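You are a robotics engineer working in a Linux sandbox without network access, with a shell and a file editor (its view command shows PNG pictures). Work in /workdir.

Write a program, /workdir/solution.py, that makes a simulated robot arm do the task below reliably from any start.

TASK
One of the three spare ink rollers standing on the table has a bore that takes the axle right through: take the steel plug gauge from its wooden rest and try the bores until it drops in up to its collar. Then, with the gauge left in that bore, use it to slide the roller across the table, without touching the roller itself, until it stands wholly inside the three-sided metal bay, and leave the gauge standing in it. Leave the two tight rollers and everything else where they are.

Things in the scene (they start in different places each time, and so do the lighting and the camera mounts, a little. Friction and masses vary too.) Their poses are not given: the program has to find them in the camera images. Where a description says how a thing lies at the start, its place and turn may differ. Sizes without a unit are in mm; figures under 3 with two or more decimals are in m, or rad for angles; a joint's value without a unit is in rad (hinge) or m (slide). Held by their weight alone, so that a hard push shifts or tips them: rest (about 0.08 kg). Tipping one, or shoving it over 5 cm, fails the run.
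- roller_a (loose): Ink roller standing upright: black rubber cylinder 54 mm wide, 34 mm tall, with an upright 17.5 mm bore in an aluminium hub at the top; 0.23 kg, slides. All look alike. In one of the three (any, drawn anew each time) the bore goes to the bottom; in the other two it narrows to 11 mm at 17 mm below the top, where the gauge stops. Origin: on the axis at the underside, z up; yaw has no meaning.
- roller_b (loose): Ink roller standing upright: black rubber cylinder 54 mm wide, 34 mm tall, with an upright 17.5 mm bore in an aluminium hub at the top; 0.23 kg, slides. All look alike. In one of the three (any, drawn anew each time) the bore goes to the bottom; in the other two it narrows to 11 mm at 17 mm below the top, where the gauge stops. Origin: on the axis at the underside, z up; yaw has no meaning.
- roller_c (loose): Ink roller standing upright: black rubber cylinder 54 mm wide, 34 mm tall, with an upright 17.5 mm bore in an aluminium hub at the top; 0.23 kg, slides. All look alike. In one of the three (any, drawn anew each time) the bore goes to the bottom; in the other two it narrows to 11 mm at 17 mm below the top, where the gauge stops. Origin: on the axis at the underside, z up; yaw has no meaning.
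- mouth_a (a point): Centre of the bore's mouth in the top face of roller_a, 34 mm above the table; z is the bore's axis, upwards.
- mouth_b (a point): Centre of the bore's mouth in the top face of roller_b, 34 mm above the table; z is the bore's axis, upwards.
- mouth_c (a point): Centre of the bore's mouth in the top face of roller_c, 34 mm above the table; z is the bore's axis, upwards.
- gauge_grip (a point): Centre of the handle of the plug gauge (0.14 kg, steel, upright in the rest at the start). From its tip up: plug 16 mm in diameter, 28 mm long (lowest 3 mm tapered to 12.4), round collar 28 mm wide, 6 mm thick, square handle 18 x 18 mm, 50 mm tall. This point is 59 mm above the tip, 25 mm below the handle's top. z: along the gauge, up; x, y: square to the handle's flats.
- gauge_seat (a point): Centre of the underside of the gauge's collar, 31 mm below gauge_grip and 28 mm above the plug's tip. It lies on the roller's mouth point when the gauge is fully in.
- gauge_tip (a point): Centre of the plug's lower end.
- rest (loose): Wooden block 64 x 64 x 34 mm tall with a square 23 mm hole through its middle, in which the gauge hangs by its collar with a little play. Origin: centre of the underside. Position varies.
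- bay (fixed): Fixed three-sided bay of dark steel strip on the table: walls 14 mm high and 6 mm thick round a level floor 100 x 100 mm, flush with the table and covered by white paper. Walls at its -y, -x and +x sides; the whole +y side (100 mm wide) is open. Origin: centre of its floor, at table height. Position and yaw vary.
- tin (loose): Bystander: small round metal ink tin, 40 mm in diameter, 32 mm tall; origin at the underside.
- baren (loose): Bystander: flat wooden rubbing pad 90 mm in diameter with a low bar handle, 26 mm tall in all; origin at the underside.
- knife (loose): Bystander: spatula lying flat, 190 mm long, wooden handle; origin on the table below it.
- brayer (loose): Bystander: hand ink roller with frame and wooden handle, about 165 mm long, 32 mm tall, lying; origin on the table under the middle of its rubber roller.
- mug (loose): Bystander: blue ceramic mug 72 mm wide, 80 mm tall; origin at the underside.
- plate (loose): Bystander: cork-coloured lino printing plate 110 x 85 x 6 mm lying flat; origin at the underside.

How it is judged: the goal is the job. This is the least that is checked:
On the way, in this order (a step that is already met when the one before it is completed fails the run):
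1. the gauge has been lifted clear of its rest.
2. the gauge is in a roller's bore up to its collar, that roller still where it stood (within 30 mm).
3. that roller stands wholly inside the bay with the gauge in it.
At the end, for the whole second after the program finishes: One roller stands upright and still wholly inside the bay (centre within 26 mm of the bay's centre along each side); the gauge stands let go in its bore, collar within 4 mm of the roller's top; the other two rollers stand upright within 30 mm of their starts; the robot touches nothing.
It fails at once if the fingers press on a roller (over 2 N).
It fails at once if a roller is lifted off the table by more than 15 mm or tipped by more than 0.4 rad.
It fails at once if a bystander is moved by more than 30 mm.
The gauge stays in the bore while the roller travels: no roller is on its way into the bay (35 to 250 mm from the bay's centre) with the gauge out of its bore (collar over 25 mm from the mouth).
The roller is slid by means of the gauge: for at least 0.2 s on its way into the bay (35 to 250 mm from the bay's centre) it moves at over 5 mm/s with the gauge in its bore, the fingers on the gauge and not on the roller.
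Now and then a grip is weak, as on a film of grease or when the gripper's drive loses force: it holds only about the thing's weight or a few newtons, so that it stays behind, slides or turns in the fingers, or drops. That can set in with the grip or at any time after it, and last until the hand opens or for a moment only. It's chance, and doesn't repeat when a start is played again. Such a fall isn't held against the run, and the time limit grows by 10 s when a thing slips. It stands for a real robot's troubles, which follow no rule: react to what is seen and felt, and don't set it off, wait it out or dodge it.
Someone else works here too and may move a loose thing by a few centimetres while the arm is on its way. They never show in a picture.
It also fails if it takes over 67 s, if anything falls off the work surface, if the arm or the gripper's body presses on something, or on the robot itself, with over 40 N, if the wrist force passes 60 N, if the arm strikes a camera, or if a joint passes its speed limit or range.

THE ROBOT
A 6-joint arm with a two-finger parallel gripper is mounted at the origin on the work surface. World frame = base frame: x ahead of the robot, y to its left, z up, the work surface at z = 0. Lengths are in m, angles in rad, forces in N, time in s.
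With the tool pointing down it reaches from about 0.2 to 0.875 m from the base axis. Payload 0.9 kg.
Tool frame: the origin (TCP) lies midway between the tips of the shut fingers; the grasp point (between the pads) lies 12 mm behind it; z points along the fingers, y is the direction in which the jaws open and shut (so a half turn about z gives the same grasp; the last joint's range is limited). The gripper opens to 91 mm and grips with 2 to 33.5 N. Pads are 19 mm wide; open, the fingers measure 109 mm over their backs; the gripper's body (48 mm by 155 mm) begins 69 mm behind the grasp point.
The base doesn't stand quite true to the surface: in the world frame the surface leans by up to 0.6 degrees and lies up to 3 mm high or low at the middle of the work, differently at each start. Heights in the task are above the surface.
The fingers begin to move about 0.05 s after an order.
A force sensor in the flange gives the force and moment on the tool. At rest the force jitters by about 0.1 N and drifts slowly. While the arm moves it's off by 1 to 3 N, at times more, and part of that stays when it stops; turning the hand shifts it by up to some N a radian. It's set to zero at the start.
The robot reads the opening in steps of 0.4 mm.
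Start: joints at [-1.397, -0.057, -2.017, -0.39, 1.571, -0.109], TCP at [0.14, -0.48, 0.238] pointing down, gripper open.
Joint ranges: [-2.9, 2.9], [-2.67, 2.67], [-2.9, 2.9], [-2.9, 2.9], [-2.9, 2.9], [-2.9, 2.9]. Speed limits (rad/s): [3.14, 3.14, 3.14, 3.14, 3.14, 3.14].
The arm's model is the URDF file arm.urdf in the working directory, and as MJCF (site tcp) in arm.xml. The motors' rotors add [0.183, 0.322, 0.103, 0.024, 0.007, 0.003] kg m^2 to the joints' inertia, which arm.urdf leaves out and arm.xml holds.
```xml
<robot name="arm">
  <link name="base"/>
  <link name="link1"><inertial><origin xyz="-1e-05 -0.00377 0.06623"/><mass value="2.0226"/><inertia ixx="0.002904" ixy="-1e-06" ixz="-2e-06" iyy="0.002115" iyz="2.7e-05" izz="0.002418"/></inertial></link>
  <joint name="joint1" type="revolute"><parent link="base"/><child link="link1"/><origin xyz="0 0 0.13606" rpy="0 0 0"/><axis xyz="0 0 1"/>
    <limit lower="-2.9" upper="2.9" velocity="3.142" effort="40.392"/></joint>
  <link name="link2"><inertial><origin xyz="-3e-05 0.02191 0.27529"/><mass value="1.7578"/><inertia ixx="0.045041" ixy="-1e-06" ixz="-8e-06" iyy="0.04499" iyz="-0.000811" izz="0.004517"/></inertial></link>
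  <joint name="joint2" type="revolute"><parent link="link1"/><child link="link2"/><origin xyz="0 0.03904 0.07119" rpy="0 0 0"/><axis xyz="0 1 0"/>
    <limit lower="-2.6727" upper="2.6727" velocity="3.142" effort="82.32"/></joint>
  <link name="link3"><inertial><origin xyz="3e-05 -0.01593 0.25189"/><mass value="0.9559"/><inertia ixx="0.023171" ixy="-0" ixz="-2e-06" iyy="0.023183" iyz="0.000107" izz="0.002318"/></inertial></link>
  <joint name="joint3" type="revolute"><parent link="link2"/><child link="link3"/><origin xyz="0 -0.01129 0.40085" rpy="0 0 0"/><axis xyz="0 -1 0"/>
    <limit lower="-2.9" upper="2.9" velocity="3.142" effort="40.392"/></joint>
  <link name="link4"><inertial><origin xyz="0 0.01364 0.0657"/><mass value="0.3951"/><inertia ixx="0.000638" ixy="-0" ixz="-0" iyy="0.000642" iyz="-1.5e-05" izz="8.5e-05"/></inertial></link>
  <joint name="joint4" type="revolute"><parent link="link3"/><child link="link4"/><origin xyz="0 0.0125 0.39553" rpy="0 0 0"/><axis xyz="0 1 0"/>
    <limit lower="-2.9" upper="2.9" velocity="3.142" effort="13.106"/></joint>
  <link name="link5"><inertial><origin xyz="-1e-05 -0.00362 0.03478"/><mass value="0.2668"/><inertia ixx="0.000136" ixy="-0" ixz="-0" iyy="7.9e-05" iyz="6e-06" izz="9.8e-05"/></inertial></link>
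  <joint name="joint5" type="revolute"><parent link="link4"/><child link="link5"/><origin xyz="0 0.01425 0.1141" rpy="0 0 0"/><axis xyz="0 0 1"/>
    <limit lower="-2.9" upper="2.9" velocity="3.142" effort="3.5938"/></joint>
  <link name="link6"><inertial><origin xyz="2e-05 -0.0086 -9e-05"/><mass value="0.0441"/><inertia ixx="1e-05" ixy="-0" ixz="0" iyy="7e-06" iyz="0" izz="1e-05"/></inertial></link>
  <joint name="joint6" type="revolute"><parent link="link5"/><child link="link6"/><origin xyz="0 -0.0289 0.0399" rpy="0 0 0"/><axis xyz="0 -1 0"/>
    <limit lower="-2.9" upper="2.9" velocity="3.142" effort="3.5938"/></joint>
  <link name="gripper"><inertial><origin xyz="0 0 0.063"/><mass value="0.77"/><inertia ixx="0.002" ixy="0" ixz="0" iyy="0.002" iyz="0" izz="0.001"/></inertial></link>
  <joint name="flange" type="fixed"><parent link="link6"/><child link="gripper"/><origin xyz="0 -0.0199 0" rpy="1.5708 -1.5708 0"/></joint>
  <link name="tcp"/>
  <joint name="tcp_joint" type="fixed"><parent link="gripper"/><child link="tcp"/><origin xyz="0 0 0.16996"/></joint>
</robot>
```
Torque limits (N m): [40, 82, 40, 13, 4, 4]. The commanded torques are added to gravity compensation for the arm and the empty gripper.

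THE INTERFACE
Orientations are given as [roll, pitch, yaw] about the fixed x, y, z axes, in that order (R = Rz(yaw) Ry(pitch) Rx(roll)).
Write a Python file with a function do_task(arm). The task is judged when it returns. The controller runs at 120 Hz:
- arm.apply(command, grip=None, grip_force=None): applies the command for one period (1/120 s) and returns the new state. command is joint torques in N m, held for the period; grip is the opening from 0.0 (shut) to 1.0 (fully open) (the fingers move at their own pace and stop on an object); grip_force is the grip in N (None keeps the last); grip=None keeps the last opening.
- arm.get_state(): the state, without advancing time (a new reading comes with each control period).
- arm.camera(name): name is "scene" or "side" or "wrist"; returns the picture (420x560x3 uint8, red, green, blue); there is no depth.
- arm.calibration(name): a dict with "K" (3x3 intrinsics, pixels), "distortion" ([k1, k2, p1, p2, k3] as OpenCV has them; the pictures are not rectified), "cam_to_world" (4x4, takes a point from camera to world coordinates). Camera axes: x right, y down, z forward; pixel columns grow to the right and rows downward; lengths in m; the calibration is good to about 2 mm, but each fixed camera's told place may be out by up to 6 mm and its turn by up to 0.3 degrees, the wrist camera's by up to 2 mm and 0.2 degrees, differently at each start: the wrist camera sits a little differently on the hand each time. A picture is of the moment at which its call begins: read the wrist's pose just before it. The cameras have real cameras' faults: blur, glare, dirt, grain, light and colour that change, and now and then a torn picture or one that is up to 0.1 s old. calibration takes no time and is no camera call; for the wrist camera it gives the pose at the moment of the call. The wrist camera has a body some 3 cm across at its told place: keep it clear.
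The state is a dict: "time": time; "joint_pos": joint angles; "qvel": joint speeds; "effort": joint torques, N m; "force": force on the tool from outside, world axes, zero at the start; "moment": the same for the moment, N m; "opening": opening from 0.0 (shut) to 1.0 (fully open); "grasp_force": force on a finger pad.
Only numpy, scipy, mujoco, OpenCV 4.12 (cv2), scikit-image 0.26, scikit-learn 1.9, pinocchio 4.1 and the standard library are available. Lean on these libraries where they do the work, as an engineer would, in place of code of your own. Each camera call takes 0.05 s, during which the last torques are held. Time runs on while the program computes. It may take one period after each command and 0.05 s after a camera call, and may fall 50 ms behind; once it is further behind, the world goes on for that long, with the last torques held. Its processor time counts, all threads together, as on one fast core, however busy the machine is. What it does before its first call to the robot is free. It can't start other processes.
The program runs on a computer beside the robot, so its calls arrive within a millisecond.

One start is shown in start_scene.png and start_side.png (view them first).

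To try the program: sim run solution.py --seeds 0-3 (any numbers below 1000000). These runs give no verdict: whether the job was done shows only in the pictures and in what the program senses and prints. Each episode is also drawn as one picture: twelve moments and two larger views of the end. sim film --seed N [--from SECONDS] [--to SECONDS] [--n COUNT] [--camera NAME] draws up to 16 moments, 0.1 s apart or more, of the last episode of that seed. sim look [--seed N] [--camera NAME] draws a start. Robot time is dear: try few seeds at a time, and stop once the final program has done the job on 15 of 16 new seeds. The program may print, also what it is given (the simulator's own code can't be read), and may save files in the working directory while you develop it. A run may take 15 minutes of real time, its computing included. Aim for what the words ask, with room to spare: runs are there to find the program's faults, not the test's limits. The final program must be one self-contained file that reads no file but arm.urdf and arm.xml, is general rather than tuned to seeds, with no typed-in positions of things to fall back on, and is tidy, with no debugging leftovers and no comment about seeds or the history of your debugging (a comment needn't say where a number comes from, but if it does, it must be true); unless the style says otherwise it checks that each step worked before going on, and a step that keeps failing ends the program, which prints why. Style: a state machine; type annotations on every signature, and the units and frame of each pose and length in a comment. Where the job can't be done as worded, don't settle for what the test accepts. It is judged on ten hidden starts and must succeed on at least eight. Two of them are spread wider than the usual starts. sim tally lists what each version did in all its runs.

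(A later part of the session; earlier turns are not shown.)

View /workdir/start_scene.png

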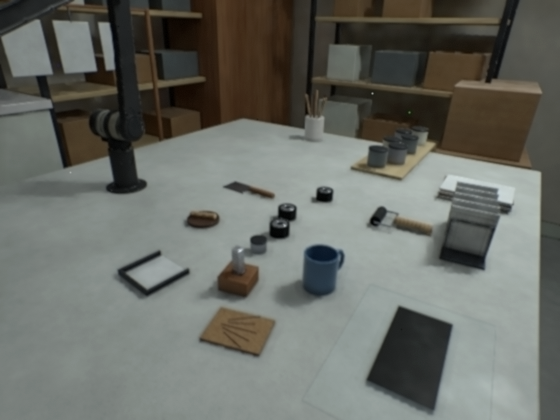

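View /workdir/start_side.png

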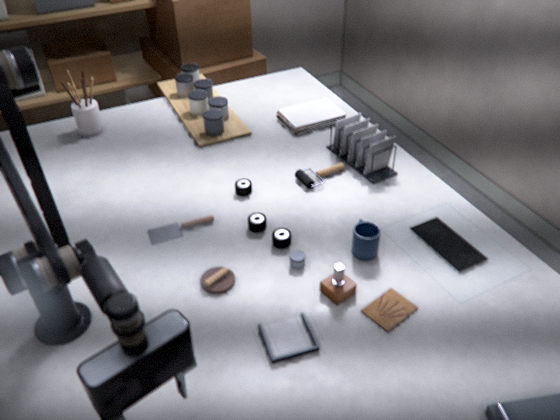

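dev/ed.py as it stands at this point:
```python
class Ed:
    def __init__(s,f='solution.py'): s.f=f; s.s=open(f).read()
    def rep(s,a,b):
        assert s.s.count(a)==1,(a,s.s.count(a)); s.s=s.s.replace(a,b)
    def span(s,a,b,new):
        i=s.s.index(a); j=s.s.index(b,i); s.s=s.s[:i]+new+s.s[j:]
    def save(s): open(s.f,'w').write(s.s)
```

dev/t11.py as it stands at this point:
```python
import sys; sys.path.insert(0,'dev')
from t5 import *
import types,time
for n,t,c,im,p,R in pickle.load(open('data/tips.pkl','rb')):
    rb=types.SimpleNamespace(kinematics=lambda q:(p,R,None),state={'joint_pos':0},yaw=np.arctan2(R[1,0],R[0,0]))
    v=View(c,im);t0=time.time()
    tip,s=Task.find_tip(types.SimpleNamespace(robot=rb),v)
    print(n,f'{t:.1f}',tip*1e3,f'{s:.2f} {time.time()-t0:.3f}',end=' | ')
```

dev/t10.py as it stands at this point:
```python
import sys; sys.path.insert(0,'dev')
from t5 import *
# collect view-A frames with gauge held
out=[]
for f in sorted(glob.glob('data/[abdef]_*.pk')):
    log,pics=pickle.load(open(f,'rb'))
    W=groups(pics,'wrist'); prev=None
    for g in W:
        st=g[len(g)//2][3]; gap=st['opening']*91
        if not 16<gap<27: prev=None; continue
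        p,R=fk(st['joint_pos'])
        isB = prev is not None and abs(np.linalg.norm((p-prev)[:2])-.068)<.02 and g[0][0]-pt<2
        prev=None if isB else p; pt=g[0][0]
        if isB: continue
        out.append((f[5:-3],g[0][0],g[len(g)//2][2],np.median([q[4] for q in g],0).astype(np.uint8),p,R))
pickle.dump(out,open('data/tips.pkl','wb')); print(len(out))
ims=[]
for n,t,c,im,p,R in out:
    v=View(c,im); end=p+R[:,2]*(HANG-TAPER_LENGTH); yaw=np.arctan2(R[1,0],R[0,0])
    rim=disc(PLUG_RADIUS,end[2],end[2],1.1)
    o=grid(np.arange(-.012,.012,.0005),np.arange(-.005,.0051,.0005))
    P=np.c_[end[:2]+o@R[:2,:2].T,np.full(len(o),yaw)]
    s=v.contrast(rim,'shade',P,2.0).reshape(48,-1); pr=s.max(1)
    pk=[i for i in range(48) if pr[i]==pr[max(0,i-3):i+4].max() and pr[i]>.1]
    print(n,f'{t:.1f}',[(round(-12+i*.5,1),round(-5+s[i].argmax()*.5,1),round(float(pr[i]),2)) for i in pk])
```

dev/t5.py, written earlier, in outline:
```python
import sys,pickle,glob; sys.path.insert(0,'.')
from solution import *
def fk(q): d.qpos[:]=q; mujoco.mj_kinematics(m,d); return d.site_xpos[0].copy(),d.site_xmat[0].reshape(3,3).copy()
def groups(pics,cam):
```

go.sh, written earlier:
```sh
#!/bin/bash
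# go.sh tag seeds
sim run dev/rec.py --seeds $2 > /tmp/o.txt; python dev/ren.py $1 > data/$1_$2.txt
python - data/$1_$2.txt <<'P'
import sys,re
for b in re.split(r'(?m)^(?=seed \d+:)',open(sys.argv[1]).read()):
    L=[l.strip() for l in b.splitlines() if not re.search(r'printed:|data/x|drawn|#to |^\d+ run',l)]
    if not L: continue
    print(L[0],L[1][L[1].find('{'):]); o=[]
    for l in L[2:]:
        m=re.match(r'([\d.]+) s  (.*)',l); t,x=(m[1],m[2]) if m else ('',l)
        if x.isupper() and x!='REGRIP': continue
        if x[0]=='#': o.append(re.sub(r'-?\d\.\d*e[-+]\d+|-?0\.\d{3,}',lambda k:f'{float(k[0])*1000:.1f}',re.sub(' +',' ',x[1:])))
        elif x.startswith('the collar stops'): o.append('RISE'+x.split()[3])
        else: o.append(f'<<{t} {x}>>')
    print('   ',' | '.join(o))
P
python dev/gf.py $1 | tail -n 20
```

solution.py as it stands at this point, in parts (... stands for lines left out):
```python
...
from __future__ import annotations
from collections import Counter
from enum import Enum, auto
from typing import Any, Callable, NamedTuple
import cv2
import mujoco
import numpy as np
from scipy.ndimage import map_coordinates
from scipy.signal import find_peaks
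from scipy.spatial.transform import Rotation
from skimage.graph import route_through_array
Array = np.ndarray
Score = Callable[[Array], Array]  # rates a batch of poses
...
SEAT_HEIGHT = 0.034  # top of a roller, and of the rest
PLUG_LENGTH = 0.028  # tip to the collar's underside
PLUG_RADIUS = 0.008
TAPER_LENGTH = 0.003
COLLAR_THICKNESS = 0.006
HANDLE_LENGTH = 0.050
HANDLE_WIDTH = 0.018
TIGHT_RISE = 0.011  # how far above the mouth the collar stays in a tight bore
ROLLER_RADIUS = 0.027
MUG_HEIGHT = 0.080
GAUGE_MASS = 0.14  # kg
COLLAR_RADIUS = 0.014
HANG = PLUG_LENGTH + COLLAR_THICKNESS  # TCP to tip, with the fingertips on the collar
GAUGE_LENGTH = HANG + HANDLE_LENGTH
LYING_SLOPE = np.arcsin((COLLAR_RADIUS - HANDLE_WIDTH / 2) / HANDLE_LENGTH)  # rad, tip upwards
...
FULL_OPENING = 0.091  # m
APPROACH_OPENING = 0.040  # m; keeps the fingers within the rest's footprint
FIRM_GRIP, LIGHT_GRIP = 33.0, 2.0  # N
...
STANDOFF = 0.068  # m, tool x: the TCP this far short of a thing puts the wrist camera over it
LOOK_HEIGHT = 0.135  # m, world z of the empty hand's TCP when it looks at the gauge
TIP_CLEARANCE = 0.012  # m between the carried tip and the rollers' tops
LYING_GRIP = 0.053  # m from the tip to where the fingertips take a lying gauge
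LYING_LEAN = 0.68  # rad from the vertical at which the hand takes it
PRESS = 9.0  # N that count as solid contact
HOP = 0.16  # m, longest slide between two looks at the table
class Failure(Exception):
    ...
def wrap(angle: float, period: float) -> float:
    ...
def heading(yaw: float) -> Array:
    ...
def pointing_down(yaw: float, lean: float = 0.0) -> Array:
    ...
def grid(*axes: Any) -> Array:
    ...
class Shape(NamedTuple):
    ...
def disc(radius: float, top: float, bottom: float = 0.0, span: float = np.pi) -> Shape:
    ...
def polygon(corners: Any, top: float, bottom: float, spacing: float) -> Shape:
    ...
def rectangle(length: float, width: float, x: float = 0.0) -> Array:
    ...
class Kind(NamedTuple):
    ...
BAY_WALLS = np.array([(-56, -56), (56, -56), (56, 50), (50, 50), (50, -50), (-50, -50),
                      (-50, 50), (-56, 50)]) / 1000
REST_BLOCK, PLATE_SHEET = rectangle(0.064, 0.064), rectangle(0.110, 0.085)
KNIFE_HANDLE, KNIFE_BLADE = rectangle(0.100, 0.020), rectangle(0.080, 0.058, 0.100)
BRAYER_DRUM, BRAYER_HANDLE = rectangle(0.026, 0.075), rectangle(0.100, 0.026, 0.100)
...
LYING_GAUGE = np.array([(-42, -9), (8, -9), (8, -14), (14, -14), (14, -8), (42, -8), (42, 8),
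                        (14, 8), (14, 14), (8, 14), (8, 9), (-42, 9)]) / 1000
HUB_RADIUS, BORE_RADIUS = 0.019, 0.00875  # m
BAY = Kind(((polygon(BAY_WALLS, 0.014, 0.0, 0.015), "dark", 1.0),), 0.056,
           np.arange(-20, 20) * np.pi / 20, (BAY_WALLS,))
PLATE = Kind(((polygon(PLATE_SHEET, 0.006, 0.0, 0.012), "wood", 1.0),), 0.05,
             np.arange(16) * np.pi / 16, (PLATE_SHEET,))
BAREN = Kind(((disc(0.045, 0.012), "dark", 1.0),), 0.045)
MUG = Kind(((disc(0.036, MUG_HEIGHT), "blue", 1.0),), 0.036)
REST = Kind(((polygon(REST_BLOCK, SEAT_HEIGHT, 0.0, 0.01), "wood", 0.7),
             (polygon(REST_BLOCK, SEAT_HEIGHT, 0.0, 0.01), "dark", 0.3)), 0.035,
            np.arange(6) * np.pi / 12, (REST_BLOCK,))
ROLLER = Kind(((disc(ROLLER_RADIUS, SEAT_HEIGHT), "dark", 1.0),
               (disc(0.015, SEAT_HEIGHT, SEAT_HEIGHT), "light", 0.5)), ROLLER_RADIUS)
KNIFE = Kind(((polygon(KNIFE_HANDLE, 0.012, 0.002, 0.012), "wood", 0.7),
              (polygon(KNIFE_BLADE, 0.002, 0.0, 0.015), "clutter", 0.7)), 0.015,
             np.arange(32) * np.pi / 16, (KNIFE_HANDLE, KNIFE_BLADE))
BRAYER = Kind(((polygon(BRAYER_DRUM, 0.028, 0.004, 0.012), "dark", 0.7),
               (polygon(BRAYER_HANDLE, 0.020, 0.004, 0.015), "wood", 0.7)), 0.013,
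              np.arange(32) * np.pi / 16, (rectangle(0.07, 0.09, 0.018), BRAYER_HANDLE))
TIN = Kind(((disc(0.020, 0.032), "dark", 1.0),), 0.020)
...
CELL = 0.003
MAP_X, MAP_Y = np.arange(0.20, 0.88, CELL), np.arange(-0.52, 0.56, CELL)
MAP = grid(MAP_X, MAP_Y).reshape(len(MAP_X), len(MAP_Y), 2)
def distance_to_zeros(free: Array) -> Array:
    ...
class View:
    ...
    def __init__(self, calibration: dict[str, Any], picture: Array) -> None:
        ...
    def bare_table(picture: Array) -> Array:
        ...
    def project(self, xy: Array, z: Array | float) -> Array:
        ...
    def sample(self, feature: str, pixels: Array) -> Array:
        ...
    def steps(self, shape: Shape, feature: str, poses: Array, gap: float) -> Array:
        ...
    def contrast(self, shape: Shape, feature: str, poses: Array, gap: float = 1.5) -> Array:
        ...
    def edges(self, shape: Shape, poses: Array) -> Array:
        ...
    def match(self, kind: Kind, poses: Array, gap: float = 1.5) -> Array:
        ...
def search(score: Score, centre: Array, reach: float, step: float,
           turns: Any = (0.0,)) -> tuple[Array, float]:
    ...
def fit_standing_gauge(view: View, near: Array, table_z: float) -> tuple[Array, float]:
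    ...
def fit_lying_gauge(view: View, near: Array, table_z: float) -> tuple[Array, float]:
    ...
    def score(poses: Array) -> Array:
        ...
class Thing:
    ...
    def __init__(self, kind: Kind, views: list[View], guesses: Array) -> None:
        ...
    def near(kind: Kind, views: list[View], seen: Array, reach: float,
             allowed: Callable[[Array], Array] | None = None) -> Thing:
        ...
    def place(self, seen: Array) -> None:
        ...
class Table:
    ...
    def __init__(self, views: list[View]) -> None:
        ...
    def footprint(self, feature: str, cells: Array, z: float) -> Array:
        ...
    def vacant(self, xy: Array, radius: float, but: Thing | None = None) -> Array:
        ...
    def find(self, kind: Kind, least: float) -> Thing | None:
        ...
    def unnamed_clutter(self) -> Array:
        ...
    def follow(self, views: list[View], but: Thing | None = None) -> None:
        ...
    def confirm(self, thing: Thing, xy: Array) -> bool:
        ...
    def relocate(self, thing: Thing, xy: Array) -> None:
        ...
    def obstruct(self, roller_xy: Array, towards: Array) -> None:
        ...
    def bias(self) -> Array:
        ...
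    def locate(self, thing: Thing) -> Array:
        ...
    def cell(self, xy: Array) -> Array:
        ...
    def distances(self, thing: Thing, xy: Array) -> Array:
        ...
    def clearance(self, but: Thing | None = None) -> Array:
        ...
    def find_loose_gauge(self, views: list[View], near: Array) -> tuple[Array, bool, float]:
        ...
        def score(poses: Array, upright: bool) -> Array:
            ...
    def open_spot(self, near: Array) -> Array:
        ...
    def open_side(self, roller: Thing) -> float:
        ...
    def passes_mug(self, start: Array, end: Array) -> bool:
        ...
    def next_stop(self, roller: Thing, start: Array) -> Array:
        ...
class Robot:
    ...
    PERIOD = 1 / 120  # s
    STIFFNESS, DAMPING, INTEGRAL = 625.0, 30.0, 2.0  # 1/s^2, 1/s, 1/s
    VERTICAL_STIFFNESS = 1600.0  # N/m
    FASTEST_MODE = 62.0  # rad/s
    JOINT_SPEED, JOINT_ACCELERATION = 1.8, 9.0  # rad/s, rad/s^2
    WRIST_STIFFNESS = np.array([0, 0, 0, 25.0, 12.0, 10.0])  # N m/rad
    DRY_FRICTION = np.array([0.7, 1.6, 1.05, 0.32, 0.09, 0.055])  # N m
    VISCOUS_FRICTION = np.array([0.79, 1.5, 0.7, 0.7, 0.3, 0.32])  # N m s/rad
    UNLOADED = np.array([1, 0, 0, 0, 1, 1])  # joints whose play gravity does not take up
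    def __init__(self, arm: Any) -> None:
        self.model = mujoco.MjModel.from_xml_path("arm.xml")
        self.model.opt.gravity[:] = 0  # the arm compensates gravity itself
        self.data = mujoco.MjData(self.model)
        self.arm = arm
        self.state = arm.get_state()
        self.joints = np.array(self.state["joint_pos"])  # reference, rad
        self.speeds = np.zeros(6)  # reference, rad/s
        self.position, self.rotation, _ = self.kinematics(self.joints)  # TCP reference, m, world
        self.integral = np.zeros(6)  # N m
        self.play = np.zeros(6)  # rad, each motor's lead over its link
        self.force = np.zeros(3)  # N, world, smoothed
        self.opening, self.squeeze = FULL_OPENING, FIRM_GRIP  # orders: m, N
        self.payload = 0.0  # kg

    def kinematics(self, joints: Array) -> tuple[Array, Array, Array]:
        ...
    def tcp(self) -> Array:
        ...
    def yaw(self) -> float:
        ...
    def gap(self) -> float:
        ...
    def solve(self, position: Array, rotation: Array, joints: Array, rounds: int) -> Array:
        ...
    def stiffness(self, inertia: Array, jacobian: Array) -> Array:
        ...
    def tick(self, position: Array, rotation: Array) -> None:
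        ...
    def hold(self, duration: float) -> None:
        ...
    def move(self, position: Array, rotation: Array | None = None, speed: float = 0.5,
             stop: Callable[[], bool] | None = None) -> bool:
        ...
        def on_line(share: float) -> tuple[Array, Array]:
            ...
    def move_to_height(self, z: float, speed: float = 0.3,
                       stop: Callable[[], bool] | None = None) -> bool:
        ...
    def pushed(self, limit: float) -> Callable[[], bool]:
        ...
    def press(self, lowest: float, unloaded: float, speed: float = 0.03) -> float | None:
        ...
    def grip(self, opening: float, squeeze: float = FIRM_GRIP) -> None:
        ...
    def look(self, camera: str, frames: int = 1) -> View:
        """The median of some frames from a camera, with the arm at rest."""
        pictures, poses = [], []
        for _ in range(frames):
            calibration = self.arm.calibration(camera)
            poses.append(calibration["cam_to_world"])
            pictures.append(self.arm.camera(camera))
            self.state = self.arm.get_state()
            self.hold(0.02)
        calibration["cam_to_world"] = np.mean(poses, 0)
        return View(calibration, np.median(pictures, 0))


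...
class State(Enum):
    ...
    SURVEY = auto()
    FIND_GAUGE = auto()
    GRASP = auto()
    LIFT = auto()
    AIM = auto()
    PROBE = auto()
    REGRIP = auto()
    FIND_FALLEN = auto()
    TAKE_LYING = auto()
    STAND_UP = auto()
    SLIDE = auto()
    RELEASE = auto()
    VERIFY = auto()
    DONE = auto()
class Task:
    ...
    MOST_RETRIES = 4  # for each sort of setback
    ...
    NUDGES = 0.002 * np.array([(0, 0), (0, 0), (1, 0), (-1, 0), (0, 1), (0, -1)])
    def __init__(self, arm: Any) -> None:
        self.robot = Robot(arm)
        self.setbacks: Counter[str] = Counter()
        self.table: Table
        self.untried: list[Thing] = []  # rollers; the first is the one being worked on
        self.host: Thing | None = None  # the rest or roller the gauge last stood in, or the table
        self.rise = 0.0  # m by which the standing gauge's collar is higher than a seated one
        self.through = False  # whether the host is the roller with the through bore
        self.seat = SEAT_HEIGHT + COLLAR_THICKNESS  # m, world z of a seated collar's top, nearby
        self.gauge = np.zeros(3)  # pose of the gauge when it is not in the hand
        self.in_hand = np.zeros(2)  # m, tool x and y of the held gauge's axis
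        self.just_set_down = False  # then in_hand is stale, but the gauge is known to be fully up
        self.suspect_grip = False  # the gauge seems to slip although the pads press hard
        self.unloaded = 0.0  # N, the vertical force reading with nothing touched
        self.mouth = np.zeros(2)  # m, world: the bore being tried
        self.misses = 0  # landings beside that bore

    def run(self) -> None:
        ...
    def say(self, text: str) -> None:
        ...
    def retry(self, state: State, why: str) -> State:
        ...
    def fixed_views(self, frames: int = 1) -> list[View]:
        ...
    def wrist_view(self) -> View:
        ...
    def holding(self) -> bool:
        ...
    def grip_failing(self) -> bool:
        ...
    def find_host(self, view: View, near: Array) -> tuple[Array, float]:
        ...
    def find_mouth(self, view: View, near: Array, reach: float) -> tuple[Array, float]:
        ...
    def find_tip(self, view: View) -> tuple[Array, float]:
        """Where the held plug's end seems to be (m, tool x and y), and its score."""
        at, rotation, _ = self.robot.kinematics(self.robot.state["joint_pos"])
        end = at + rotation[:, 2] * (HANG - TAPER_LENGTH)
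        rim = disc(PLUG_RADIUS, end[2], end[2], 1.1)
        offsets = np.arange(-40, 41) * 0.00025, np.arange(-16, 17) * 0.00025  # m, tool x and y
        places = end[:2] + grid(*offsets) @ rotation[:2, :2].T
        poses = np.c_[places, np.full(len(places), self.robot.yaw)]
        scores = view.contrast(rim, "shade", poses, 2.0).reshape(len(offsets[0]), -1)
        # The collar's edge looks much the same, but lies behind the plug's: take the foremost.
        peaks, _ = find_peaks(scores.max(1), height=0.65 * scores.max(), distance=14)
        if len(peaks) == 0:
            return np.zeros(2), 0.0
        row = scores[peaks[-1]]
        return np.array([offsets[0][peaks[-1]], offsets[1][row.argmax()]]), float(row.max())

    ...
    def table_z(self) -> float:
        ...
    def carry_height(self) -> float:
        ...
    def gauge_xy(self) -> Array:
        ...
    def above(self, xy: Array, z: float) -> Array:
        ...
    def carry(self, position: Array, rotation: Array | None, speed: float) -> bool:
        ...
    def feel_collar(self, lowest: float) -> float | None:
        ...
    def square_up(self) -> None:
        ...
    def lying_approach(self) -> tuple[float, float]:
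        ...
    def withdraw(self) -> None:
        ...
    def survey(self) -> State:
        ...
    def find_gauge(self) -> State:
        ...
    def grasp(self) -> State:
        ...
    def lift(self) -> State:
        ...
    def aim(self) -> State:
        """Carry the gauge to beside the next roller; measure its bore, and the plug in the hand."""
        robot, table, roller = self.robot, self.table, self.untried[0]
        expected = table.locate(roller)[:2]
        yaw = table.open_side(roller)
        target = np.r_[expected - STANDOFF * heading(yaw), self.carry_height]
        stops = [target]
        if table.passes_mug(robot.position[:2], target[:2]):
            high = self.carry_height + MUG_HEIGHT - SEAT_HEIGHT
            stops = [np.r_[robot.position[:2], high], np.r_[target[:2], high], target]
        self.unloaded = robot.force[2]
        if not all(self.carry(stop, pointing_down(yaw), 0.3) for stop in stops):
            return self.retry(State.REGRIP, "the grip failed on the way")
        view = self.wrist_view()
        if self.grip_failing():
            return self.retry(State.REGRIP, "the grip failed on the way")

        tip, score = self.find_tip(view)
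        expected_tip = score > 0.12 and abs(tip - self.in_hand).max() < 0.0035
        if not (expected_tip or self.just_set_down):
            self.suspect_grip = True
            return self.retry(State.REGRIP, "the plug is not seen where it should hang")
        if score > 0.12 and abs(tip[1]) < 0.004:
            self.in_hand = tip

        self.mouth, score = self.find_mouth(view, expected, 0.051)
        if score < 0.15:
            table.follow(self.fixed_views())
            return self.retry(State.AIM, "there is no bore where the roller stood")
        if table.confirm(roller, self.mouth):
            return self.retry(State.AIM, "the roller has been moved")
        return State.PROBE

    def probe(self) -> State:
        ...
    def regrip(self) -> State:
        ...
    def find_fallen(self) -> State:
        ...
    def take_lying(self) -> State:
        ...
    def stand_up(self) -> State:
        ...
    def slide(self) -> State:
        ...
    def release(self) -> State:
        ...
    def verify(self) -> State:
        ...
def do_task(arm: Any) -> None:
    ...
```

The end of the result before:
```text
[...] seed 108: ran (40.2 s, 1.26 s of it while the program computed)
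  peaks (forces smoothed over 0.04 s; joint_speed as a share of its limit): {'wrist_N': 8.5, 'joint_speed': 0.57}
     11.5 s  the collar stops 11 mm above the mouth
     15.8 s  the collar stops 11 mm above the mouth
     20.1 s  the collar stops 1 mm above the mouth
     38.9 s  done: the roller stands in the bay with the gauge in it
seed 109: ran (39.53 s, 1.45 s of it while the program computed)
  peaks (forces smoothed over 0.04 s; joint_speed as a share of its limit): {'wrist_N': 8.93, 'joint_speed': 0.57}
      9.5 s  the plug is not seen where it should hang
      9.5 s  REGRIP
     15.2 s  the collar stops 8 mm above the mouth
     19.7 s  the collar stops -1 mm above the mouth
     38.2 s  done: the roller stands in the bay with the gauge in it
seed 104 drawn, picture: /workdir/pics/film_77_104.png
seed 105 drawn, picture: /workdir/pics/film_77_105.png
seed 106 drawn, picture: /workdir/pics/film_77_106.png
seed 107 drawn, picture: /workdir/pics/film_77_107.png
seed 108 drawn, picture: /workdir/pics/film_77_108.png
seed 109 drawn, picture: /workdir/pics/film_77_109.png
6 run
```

```bash
cd /workdir && cat > dev/hook.py <<'E'
ft=t.find_tip
def ft2(v):
    tip,s=ft(v); t.say(f"#tip {s:.2f} {tip.round(4)} was {t.in_hand.round(4)}")
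    if t.setbacks or len(t.untried)<3: raise S.Failure('enough')
    return tip,s
t.find_tip=ft2
E
dev/go.sh h 105,109; rm dev/hook.py
python - <<'E'
import cv2,numpy as np
o=[]
for s in range(104,110):
    im=cv2.imread(f'/workdir/pics/film_77_{s}.png')
    a=cv2.resize(im[:225,:300],None,fx=1.6,fy=1.6); b=cv2.resize(im[450:675,900:],None,fx=1.6,fy=1.6); c=cv2.resize(im[675:,:600],(480,360))
    o.append(np.hstack([a,b,c]))
cv2.imwrite('/workdir/m1.png',np.vstack(o[:3]));cv2.imwrite('/workdir/m2.png',np.vstack(o[3:]))
E
```

View /workdir/m1.png

View /workdir/m2.png

```text
seed 105: ran (15.25 s, 1.35 s of it while the program computed) {'wrist_N': 8.56, 'joint_speed': 0.39}
    tip 0.25 [-0.8 3.8] was [0. 0.] | <<9.9 the plug is not seen where it should hang>> | <<9.9 REGRIP>> | tip 0.25 [-1.0 3.0] was [0. 0.] | <<13.9 STOPPED enough>>
seed 109: ran (14.0 s, 1.26 s of it while the program computed) {'wrist_N': 8.53, 'joint_speed': 0.37}
    tip 0.36 [-0.5 3.8] was [0. 0.] | <<9.4 the plug is not seen where it should hang>> | <<9.4 REGRIP>> | tip 0.36 [-2.3 3.0 ] was [0. 0.] | <<12.7 STOPPED enough>>
h_105 6.17:38N/17.9
h_109 6.37:37N/17.9
```

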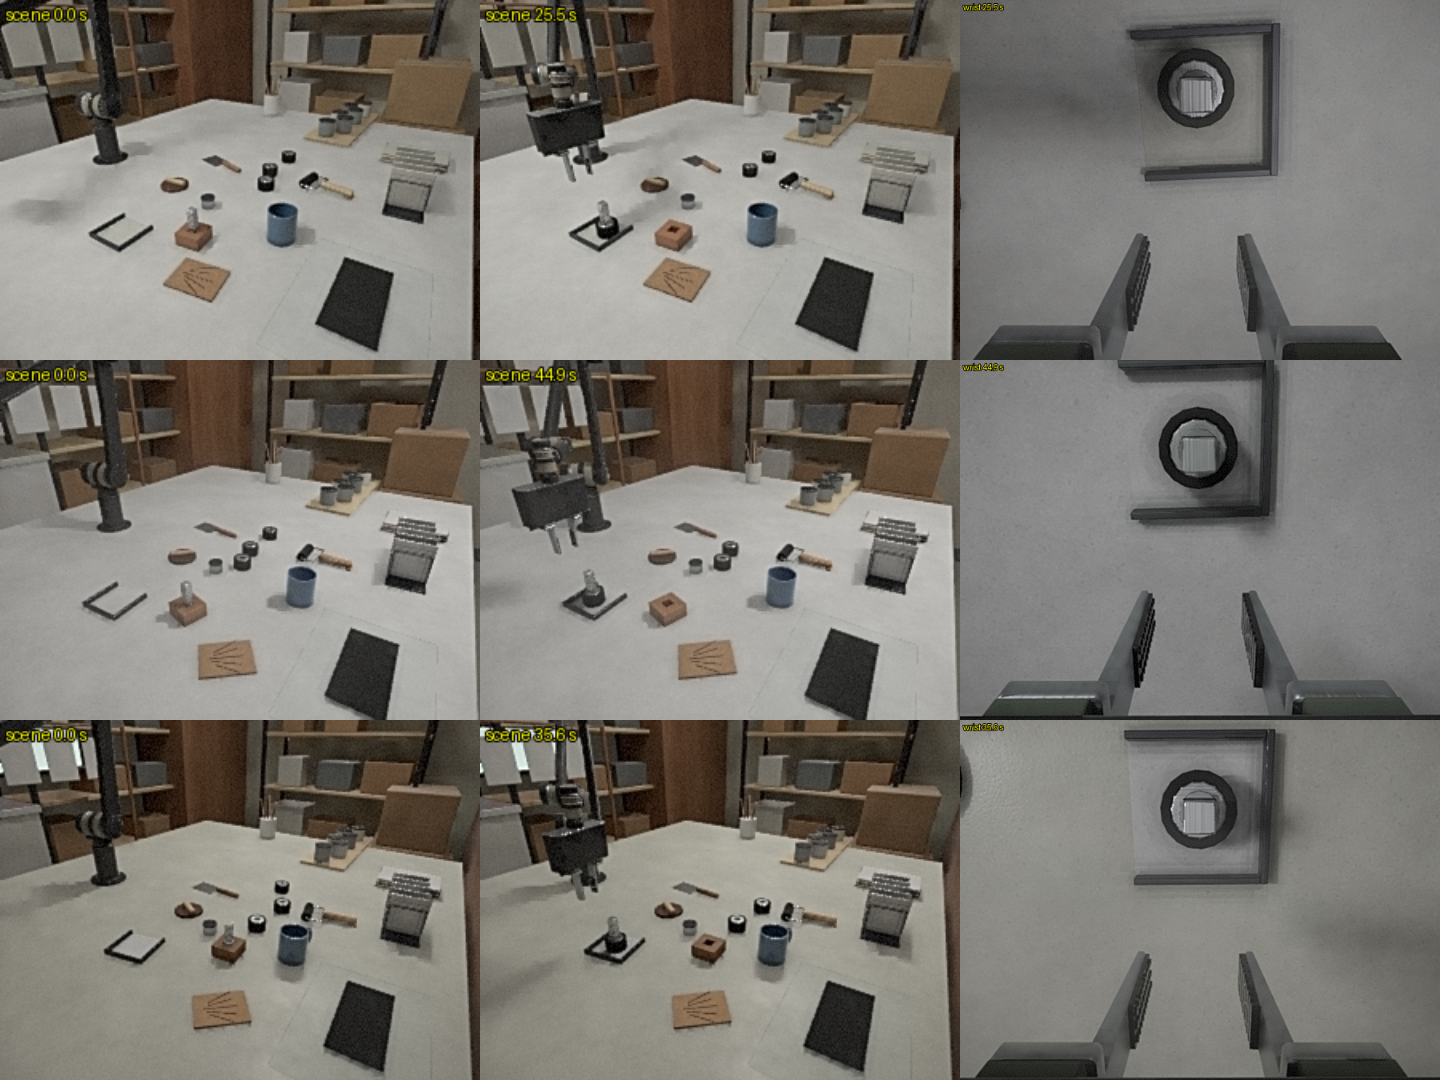

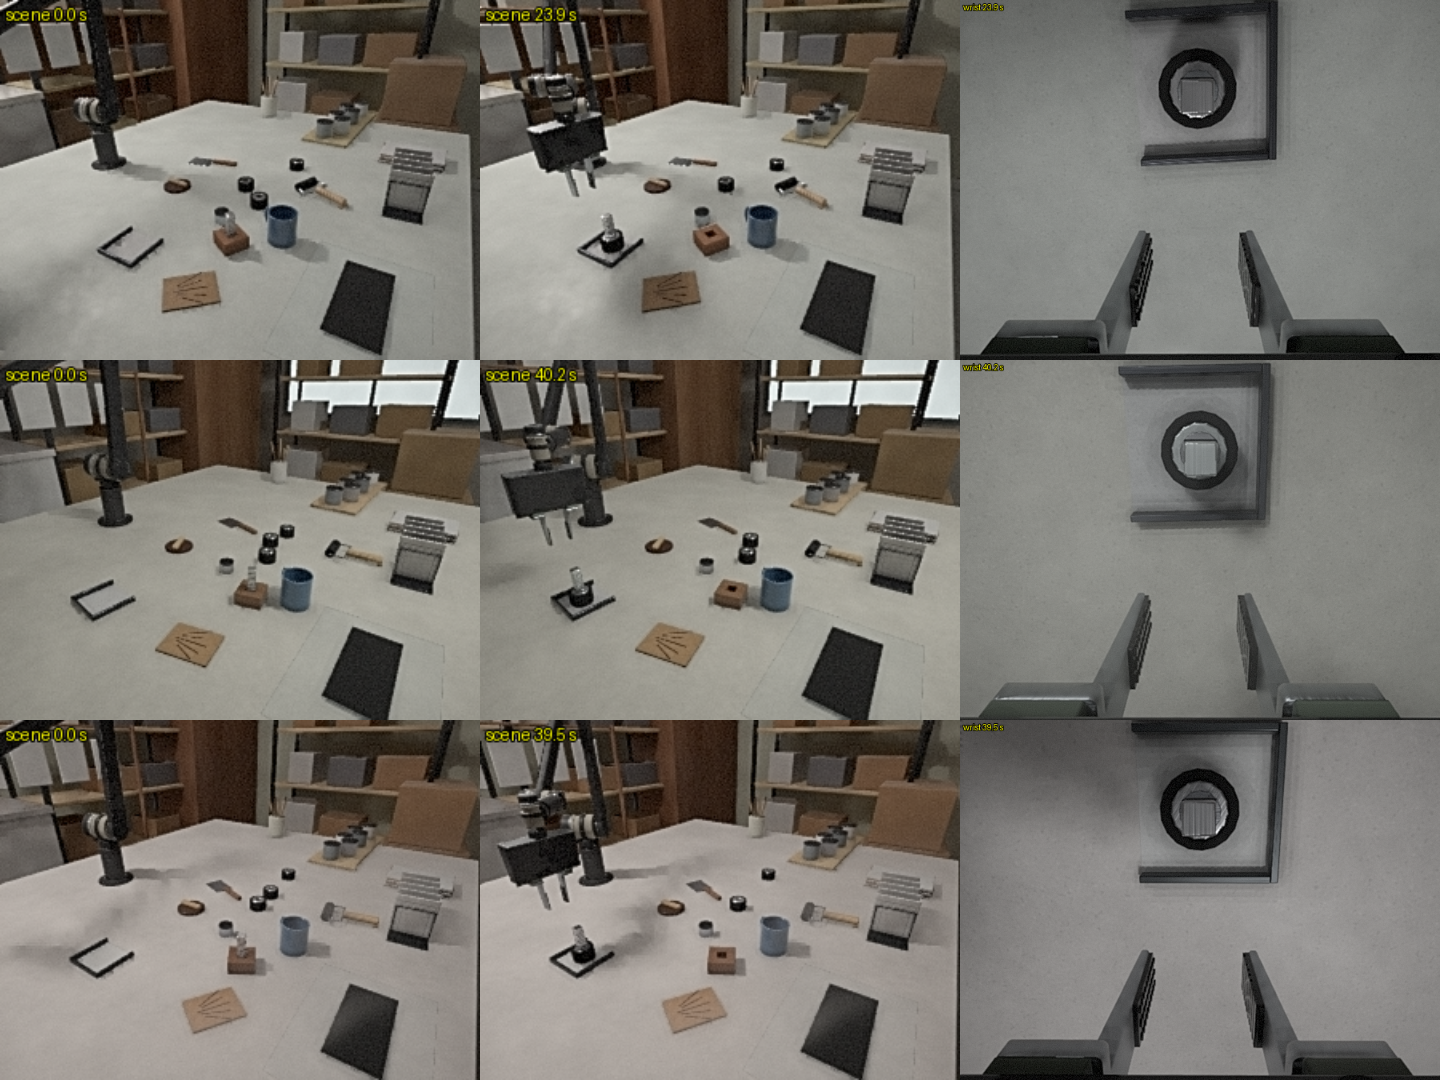

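```bash
cd /workdir && cat > /tmp/e.py <<'E'
import sys,re; sys.path.insert(0,'dev')
from ed import Ed
e=Ed()
e.rep("np.arange(-16, 17) * 0.00025","np.arange(-26, 27) * 0.00025")
e.rep('''        expected_tip = score > 0.12 and abs(tip - self.in_hand).max() < 0.0035
        if not (expected_tip or self.just_set_down):''','''        # The jaws centre the gauge along tool y: an offset there is the camera's mounting error.
        seen = score > 0.12 and abs(tip[1]) < 0.006
        if not (self.just_set_down or (seen and abs(tip[0] - self.in_hand[0]) < 0.004)):''')
e.rep("        if score > 0.12 and abs(tip[1]) < 0.004:\n","        if seen:\n")
e.rep("# m, tool x and y of the held gauge's axis","# m, tool x and y: the held gauge's axis, as seen")
e.save()
E
python dev/t11.py | tr '|' '\n' | cut -d']' -f1 > /tmp/old.txt; python /tmp/e.py; python dev/t11.py | tr '|' '\n' | cut -d']' -f1 > /tmp/new.txt; diff /tmp/old.txt /tmp/new.txt
sed -i 's/\[abdef\]_/[gh]_/; s/tips.pkl/tips2.pkl/' dev/t10.py; python dev/t10.py >/dev/null; sed 's/tips.pkl/tips2.pkl/' dev/t11.py > dev/t11b.py; python dev/t11b.py; awk 'length>100' solution.py
```

```text
7,8c7,8
<  a_04 7.4 [4.8 4. 
<  a_04 9.0 [3. 4.
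---
>  a_04 7.4 [4.5 4.5
>  a_04 9.0 [5.8 3.5
10,11c10,11
<  a_04 12.1 [7.  2.8
<  a_04 13.6 [7.  2.8
---
>  a_04 12.1 [2.  6.5
>  a_04 13.6 [2.  6.5
g_08 12.1 [-1.2  0.5] 0.26 0.081 | g_08 12.8 [-1.2  0.5] 0.26 0.039 | g_08 17.2 [-1.2  0.5] 0.27 0.039 | g_08 21.5 [-1.5  0.5] 0.28 0.038 | g_08 22.3 [-1.5  0.5] 0.27 0.037 | g_33 13.1 [-2.   1.2] 0.36 0.036 | g_33 13.8 [-2.   1.2] 0.37 0.037 | g_33 17.9 [-2.5  1.2] 0.38 0.037 | g_33 18.5 [-2.5  1.2] 0.38 0.037 | g_34 12.5 [-1.5  0.5] 0.25 0.039 | g_34 13.1 [-1.5  0.5] 0.26 0.038 | g_34 17.4 [-1.8  0.5] 0.31 0.038 | g_34 18.1 [-1.8  0.5] 0.23 0.038 | g_34 22.6 [-1.8  0.5] 0.24 0.044 | g_35 13.5 [0.2 1.5] 0.32 0.038 | g_35 14.2 [0.2 1.5] 0.28 0.038 | h_105 9.7 [-0.8  3. ] 0.25 0.039 | h_105 13.8 [-1.  3.] 0.25 0.038 | h_109 9.2 [-0.2  3. ] 0.36 0.038 | h_109 12.5 [-2.3  3. ] 0.36 0.038 |
```

```bash
cd /workdir && cat > dev/t13.py <<'E'
import sys; sys.path.insert(0,'dev')
from t5 import *
np.set_printoptions(precision=2)
for n,t0 in (('h_105',9.7),('h_109',9.2)):
    log,pics=pickle.load(open(f'data/{n}.pk','rb'))
    g=[g for g in groups(pics,'wrist') if abs(g[0][0]-t0)<.1][0]
    p0,R0=fk(g[1][3]['joint_pos'])
    for q in g:
        p,R=fk(q[3]['joint_pos']); print(n,round(q[0],3),R0.T@(p-p0)*1e3, R.T@(np.array(q[2]['cam_to_world'])[:3,3]-p)*1e3)
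    for l in log[(log[:,0]>g[-1][0])&(log[:,0]<g[-1][0]+.1)]: print(round(l[0],3),R0.T@(fk(l[1:7])[0]-p0)*1e3)
E
python dev/t13.py
```

```text
h_105 9.692 [-0.04  0.4   0.02] [  81.9     3.75 -149.52]
h_105 9.758 [0. 0. 0.] [  81.9     3.74 -149.51]
h_105 9.825 [ 0.06 -0.57 -0.01] [  81.9     3.74 -149.52]
9.883 [ 0.09 -0.71 -0.05]
9.892 [ 0.07 -0.69 -0.03]
9.9 [ 0.07 -0.68  0.03]
9.908 [ 0.08 -0.65  0.22]
9.917 [ 0.1  -0.6   0.55]
h_109 9.175 [ 0.64 -0.95 -0.01] [  81.91    3.74 -149.51]
h_109 9.242 [0. 0. 0.] [  81.91    3.75 -149.52]
h_109 9.308 [ 0.38 -0.58 -0.  ] [  81.91    3.74 -149.51]
9.367 [ 0.69 -1.04  0.  ]
9.375 [ 0.71 -1.08 -0.  ]
9.383 [ 0.75 -1.1   0.02]
9.392 [ 0.78 -1.1   0.18]
9.4 [ 0.81 -1.07  0.48]
```

```bash
cd /workdir && cat > /tmp/e.py <<'E'
import sys,re; sys.path.insert(0,'dev')
from ed import Ed
e=Ed()
e.rep('''        pictures, poses = [], []
        for _ in range(frames):
''','''        pictures, poses, joints = [], [], []
        for _ in range(frames):
            joints.append(self.state["joint_pos"])
''')
e.rep('''        calibration["cam_to_world"] = np.mean(poses, 0)
''','''        calibration["cam_to_world"], self.pictured = np.mean(poses, 0), np.mean(joints, 0)
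''')
e.rep('''        self.speeds = np.zeros(6)  # reference, rad/s
''','''        self.speeds = np.zeros(6)  # reference, rad/s
        self.pictured = self.joints  # rad, the joint angles during the latest look
''')
e.rep('''self.robot.kinematics(self.robot.state["joint_pos"])
        end''','''self.robot.kinematics(self.robot.pictured)
        end''')
e.save()
E
python /tmp/e.py; md5sum solution.py
cat > dev/fin.sh <<'E'
sim run solution.py --seeds $1 > data/final_$1.txt
grep -vE ' s  (SURVEY|FIND_GAUGE|GRASP|LIFT|AIM|PROBE|SLIDE|RELEASE|VERIFY)$|printed:|drawn' data/final_$1.txt | sed 's/peaks (.*): //'
python - data/final_$1.txt <<'P'
import cv2,numpy as np,re,sys
o=[]
for f in re.findall(r'picture: (\S+)',open(sys.argv[1]).read()):
    im=cv2.imread(f)
    a=cv2.resize(im[:225,:300],None,fx=1.6,fy=1.6); b=cv2.resize(im[450:675,900:],None,fx=1.6,fy=1.6); c=cv2.resize(im[675:,:600],(480,360))
    cv2.putText(a,f[-7:-4],(5,350),0,.8,(0,0,255),2); o.append(np.hstack([a,b,c]))
cv2.imwrite('m1.png',np.vstack(o))
P
E
bash dev/fin.sh 200-203
```

View /workdir/m1.png

```text
54324a69d155dcb6e22194896531329e  solution.py
seed 200: ran (30.07 s, 1.43 s of it while the program computed)
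  {'wrist_N': 8.54, 'joint_speed': 0.57}
     11.3 s  the collar stops 10 mm above the mouth
     16.0 s  the collar stops 0 mm above the mouth
     28.8 s  done: the roller stands in the bay with the gauge in it
seed 201: ran (30.71 s, 1.06 s of it while the program computed)
  {'wrist_N': 8.25, 'joint_speed': 0.57}
     10.9 s  the collar stops 11 mm above the mouth
     15.9 s  the collar stops 2 mm above the mouth
     29.4 s  done: the roller stands in the bay with the gauge in it
seed 202: ran (33.59 s, 1.07 s of it while the program computed)
  {'wrist_N': 8.19, 'joint_speed': 0.57}
     11.7 s  the collar stops 11 mm above the mouth
     16.3 s  the collar stops 1 mm above the mouth
     32.3 s  done: the roller stands in the bay with the gauge in it
seed 203: ran (22.52 s, 1.26 s of it while the program computed)
  {'wrist_N': 8.62, 'joint_speed': 0.57}
     11.3 s  the collar stops -1 mm above the mouth
     21.2 s  done: the roller stands in the bay with the gauge in it
4 run
```

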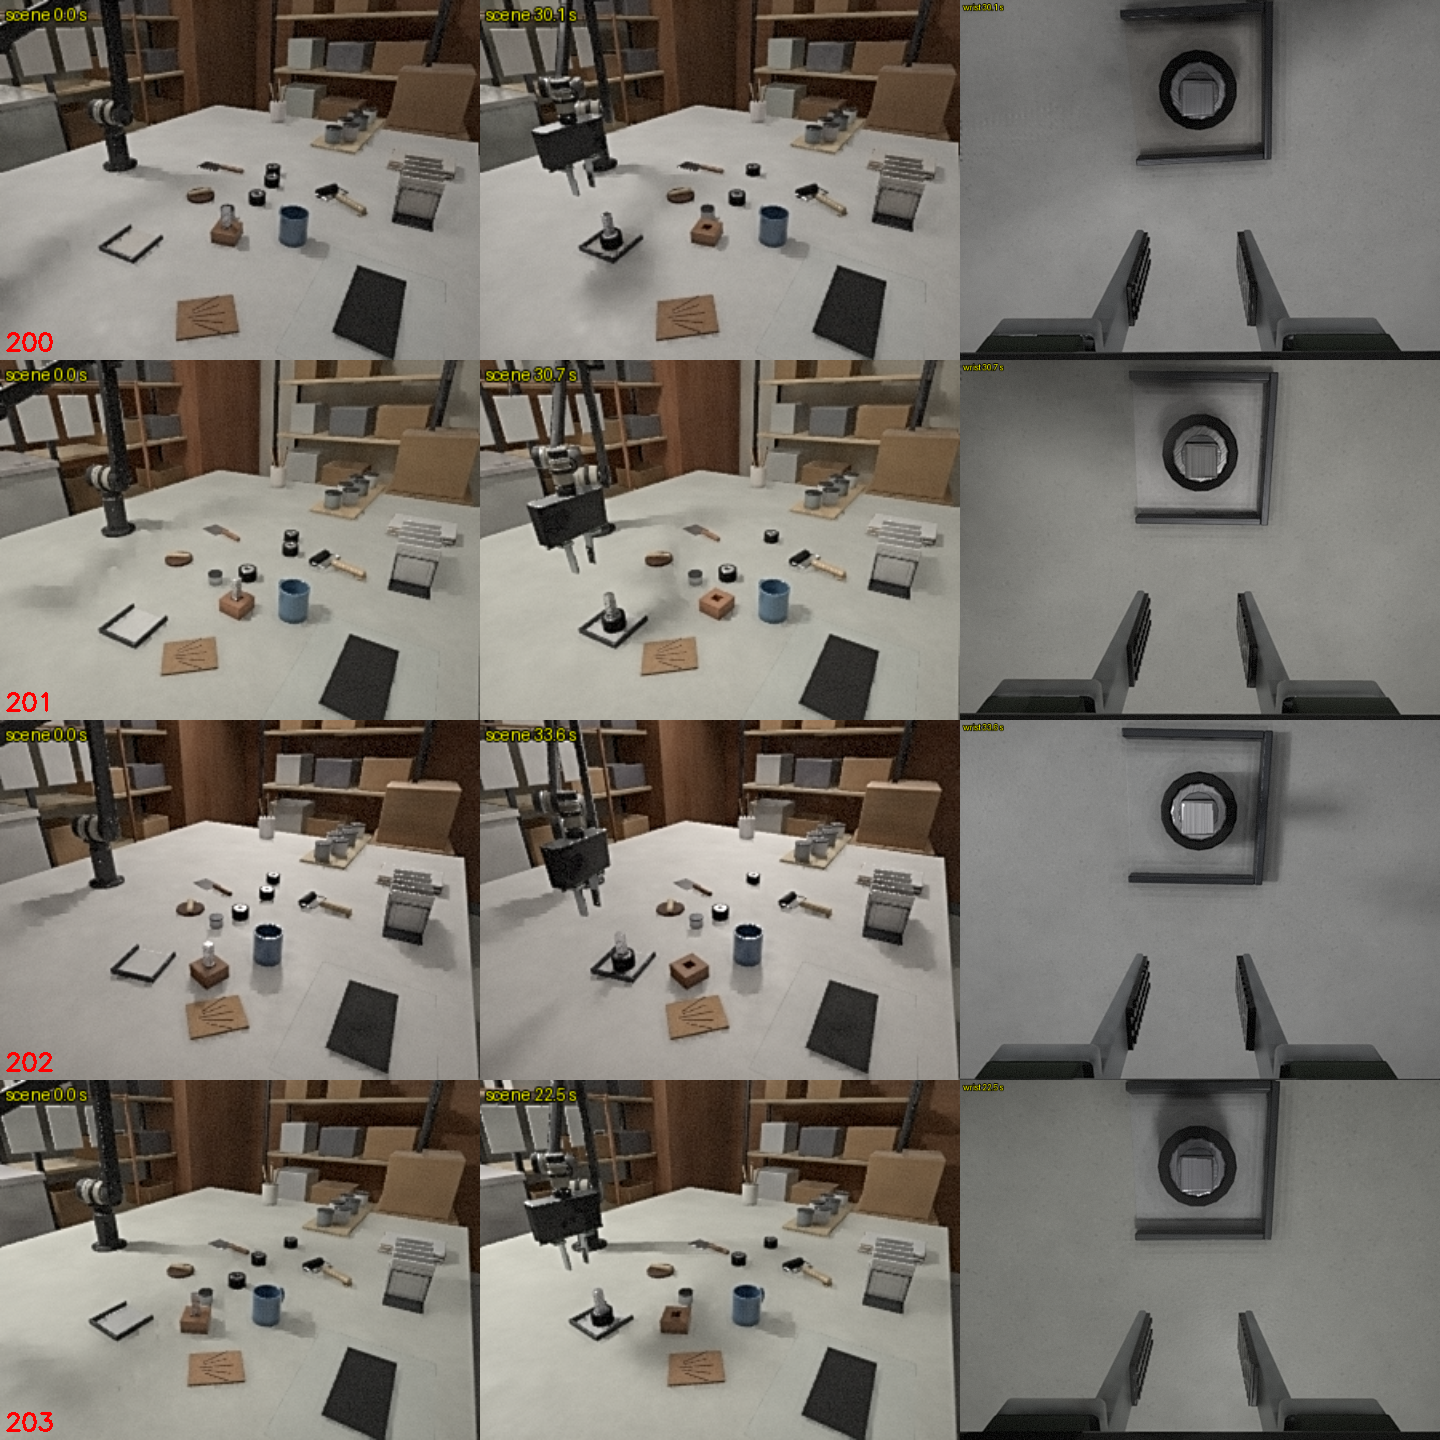

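```bash
cd /workdir && cp dev/hook_drop.py dev/hook.py; dev/go.sh i 8,36,37; rm dev/hook.py
```

```text
seed 8: ran (41.95 s, 1.72 s of it while the program computed) {'wrist_N': 8.35, 'joint_speed': 0.52}
    << inject at 8.69>> | <<8.9 the grip failed on the way>> | <<8.9 REGRIP>> | <<9.8 the gauge has left the hand>> | RISE10 | RISE11 | RISE0 | <<40.6 done: the roller stands in the bay with the gauge in it>>
seed 36: ran (37.05 s, 1.55 s of it while the program computed) {'wrist_N': 8.75, 'joint_speed': 0.57}
    << inject at 8.42>> | <<8.6 the grip failed on the way>> | <<8.6 REGRIP>> | <<9.5 the gauge has left the hand>> | RISE10 | RISE-0 | <<35.8 done: the roller stands in the bay with the gauge in it>>
seed 37: ran (30.79 s, 1.61 s of it while the program computed) {'wrist_N': 8.3, 'joint_speed': 0.57}
    << inject at 8.66>> | <<9.0 the grip failed on the way>> | <<9.0 REGRIP>> | <<9.7 the gauge has left the hand>> | RISE-0 | <<29.5 done: the roller stands in the bay with the gauge in it>>
i_08 6.50:38N/17.9
i_36 6.41:38N/17.9
i_37 6.55:38N/17.9
```

```bash
cd /workdir && grep -E "seed|FALLEN|LYING|STAND" data/i_8,36,37.txt | head -20; grep -E "^seed.*ran|inject|STAND" data/f_8,30,31,32.txt
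```

```text
seed 8: ran (41.95 s, 1.72 s of it while the program computed)
      9.8 s  FIND_FALLEN
seed 36: ran (37.05 s, 1.55 s of it while the program computed)
      9.5 s  FIND_FALLEN
seed 37: ran (30.79 s, 1.61 s of it while the program computed)
      9.7 s  FIND_FALLEN
seed 8 drawn, picture: /workdir/pics/film_86_8.png
seed 36 drawn, picture: /workdir/pics/film_86_36.png
seed 37 drawn, picture: /workdir/pics/film_86_37.png
seed 8: ran (55.68 s, 1.07 s of it while the program computed)
    inject at 7.36
      9.4 s  STAND_UP
seed 30: ran (59.12 s, 0.96 s of it while the program computed)
    inject at 7.54
      9.6 s  STAND_UP
seed 31: ran (62.79 s, 0.95 s of it while the program computed)
    inject at 7.88
      9.9 s  STAND_UP
     18.8 s  STAND_UP
seed 32: ran (42.77 s, 1.12 s of it while the program computed)
    inject at 9.65
     11.7 s  STAND_UP
```

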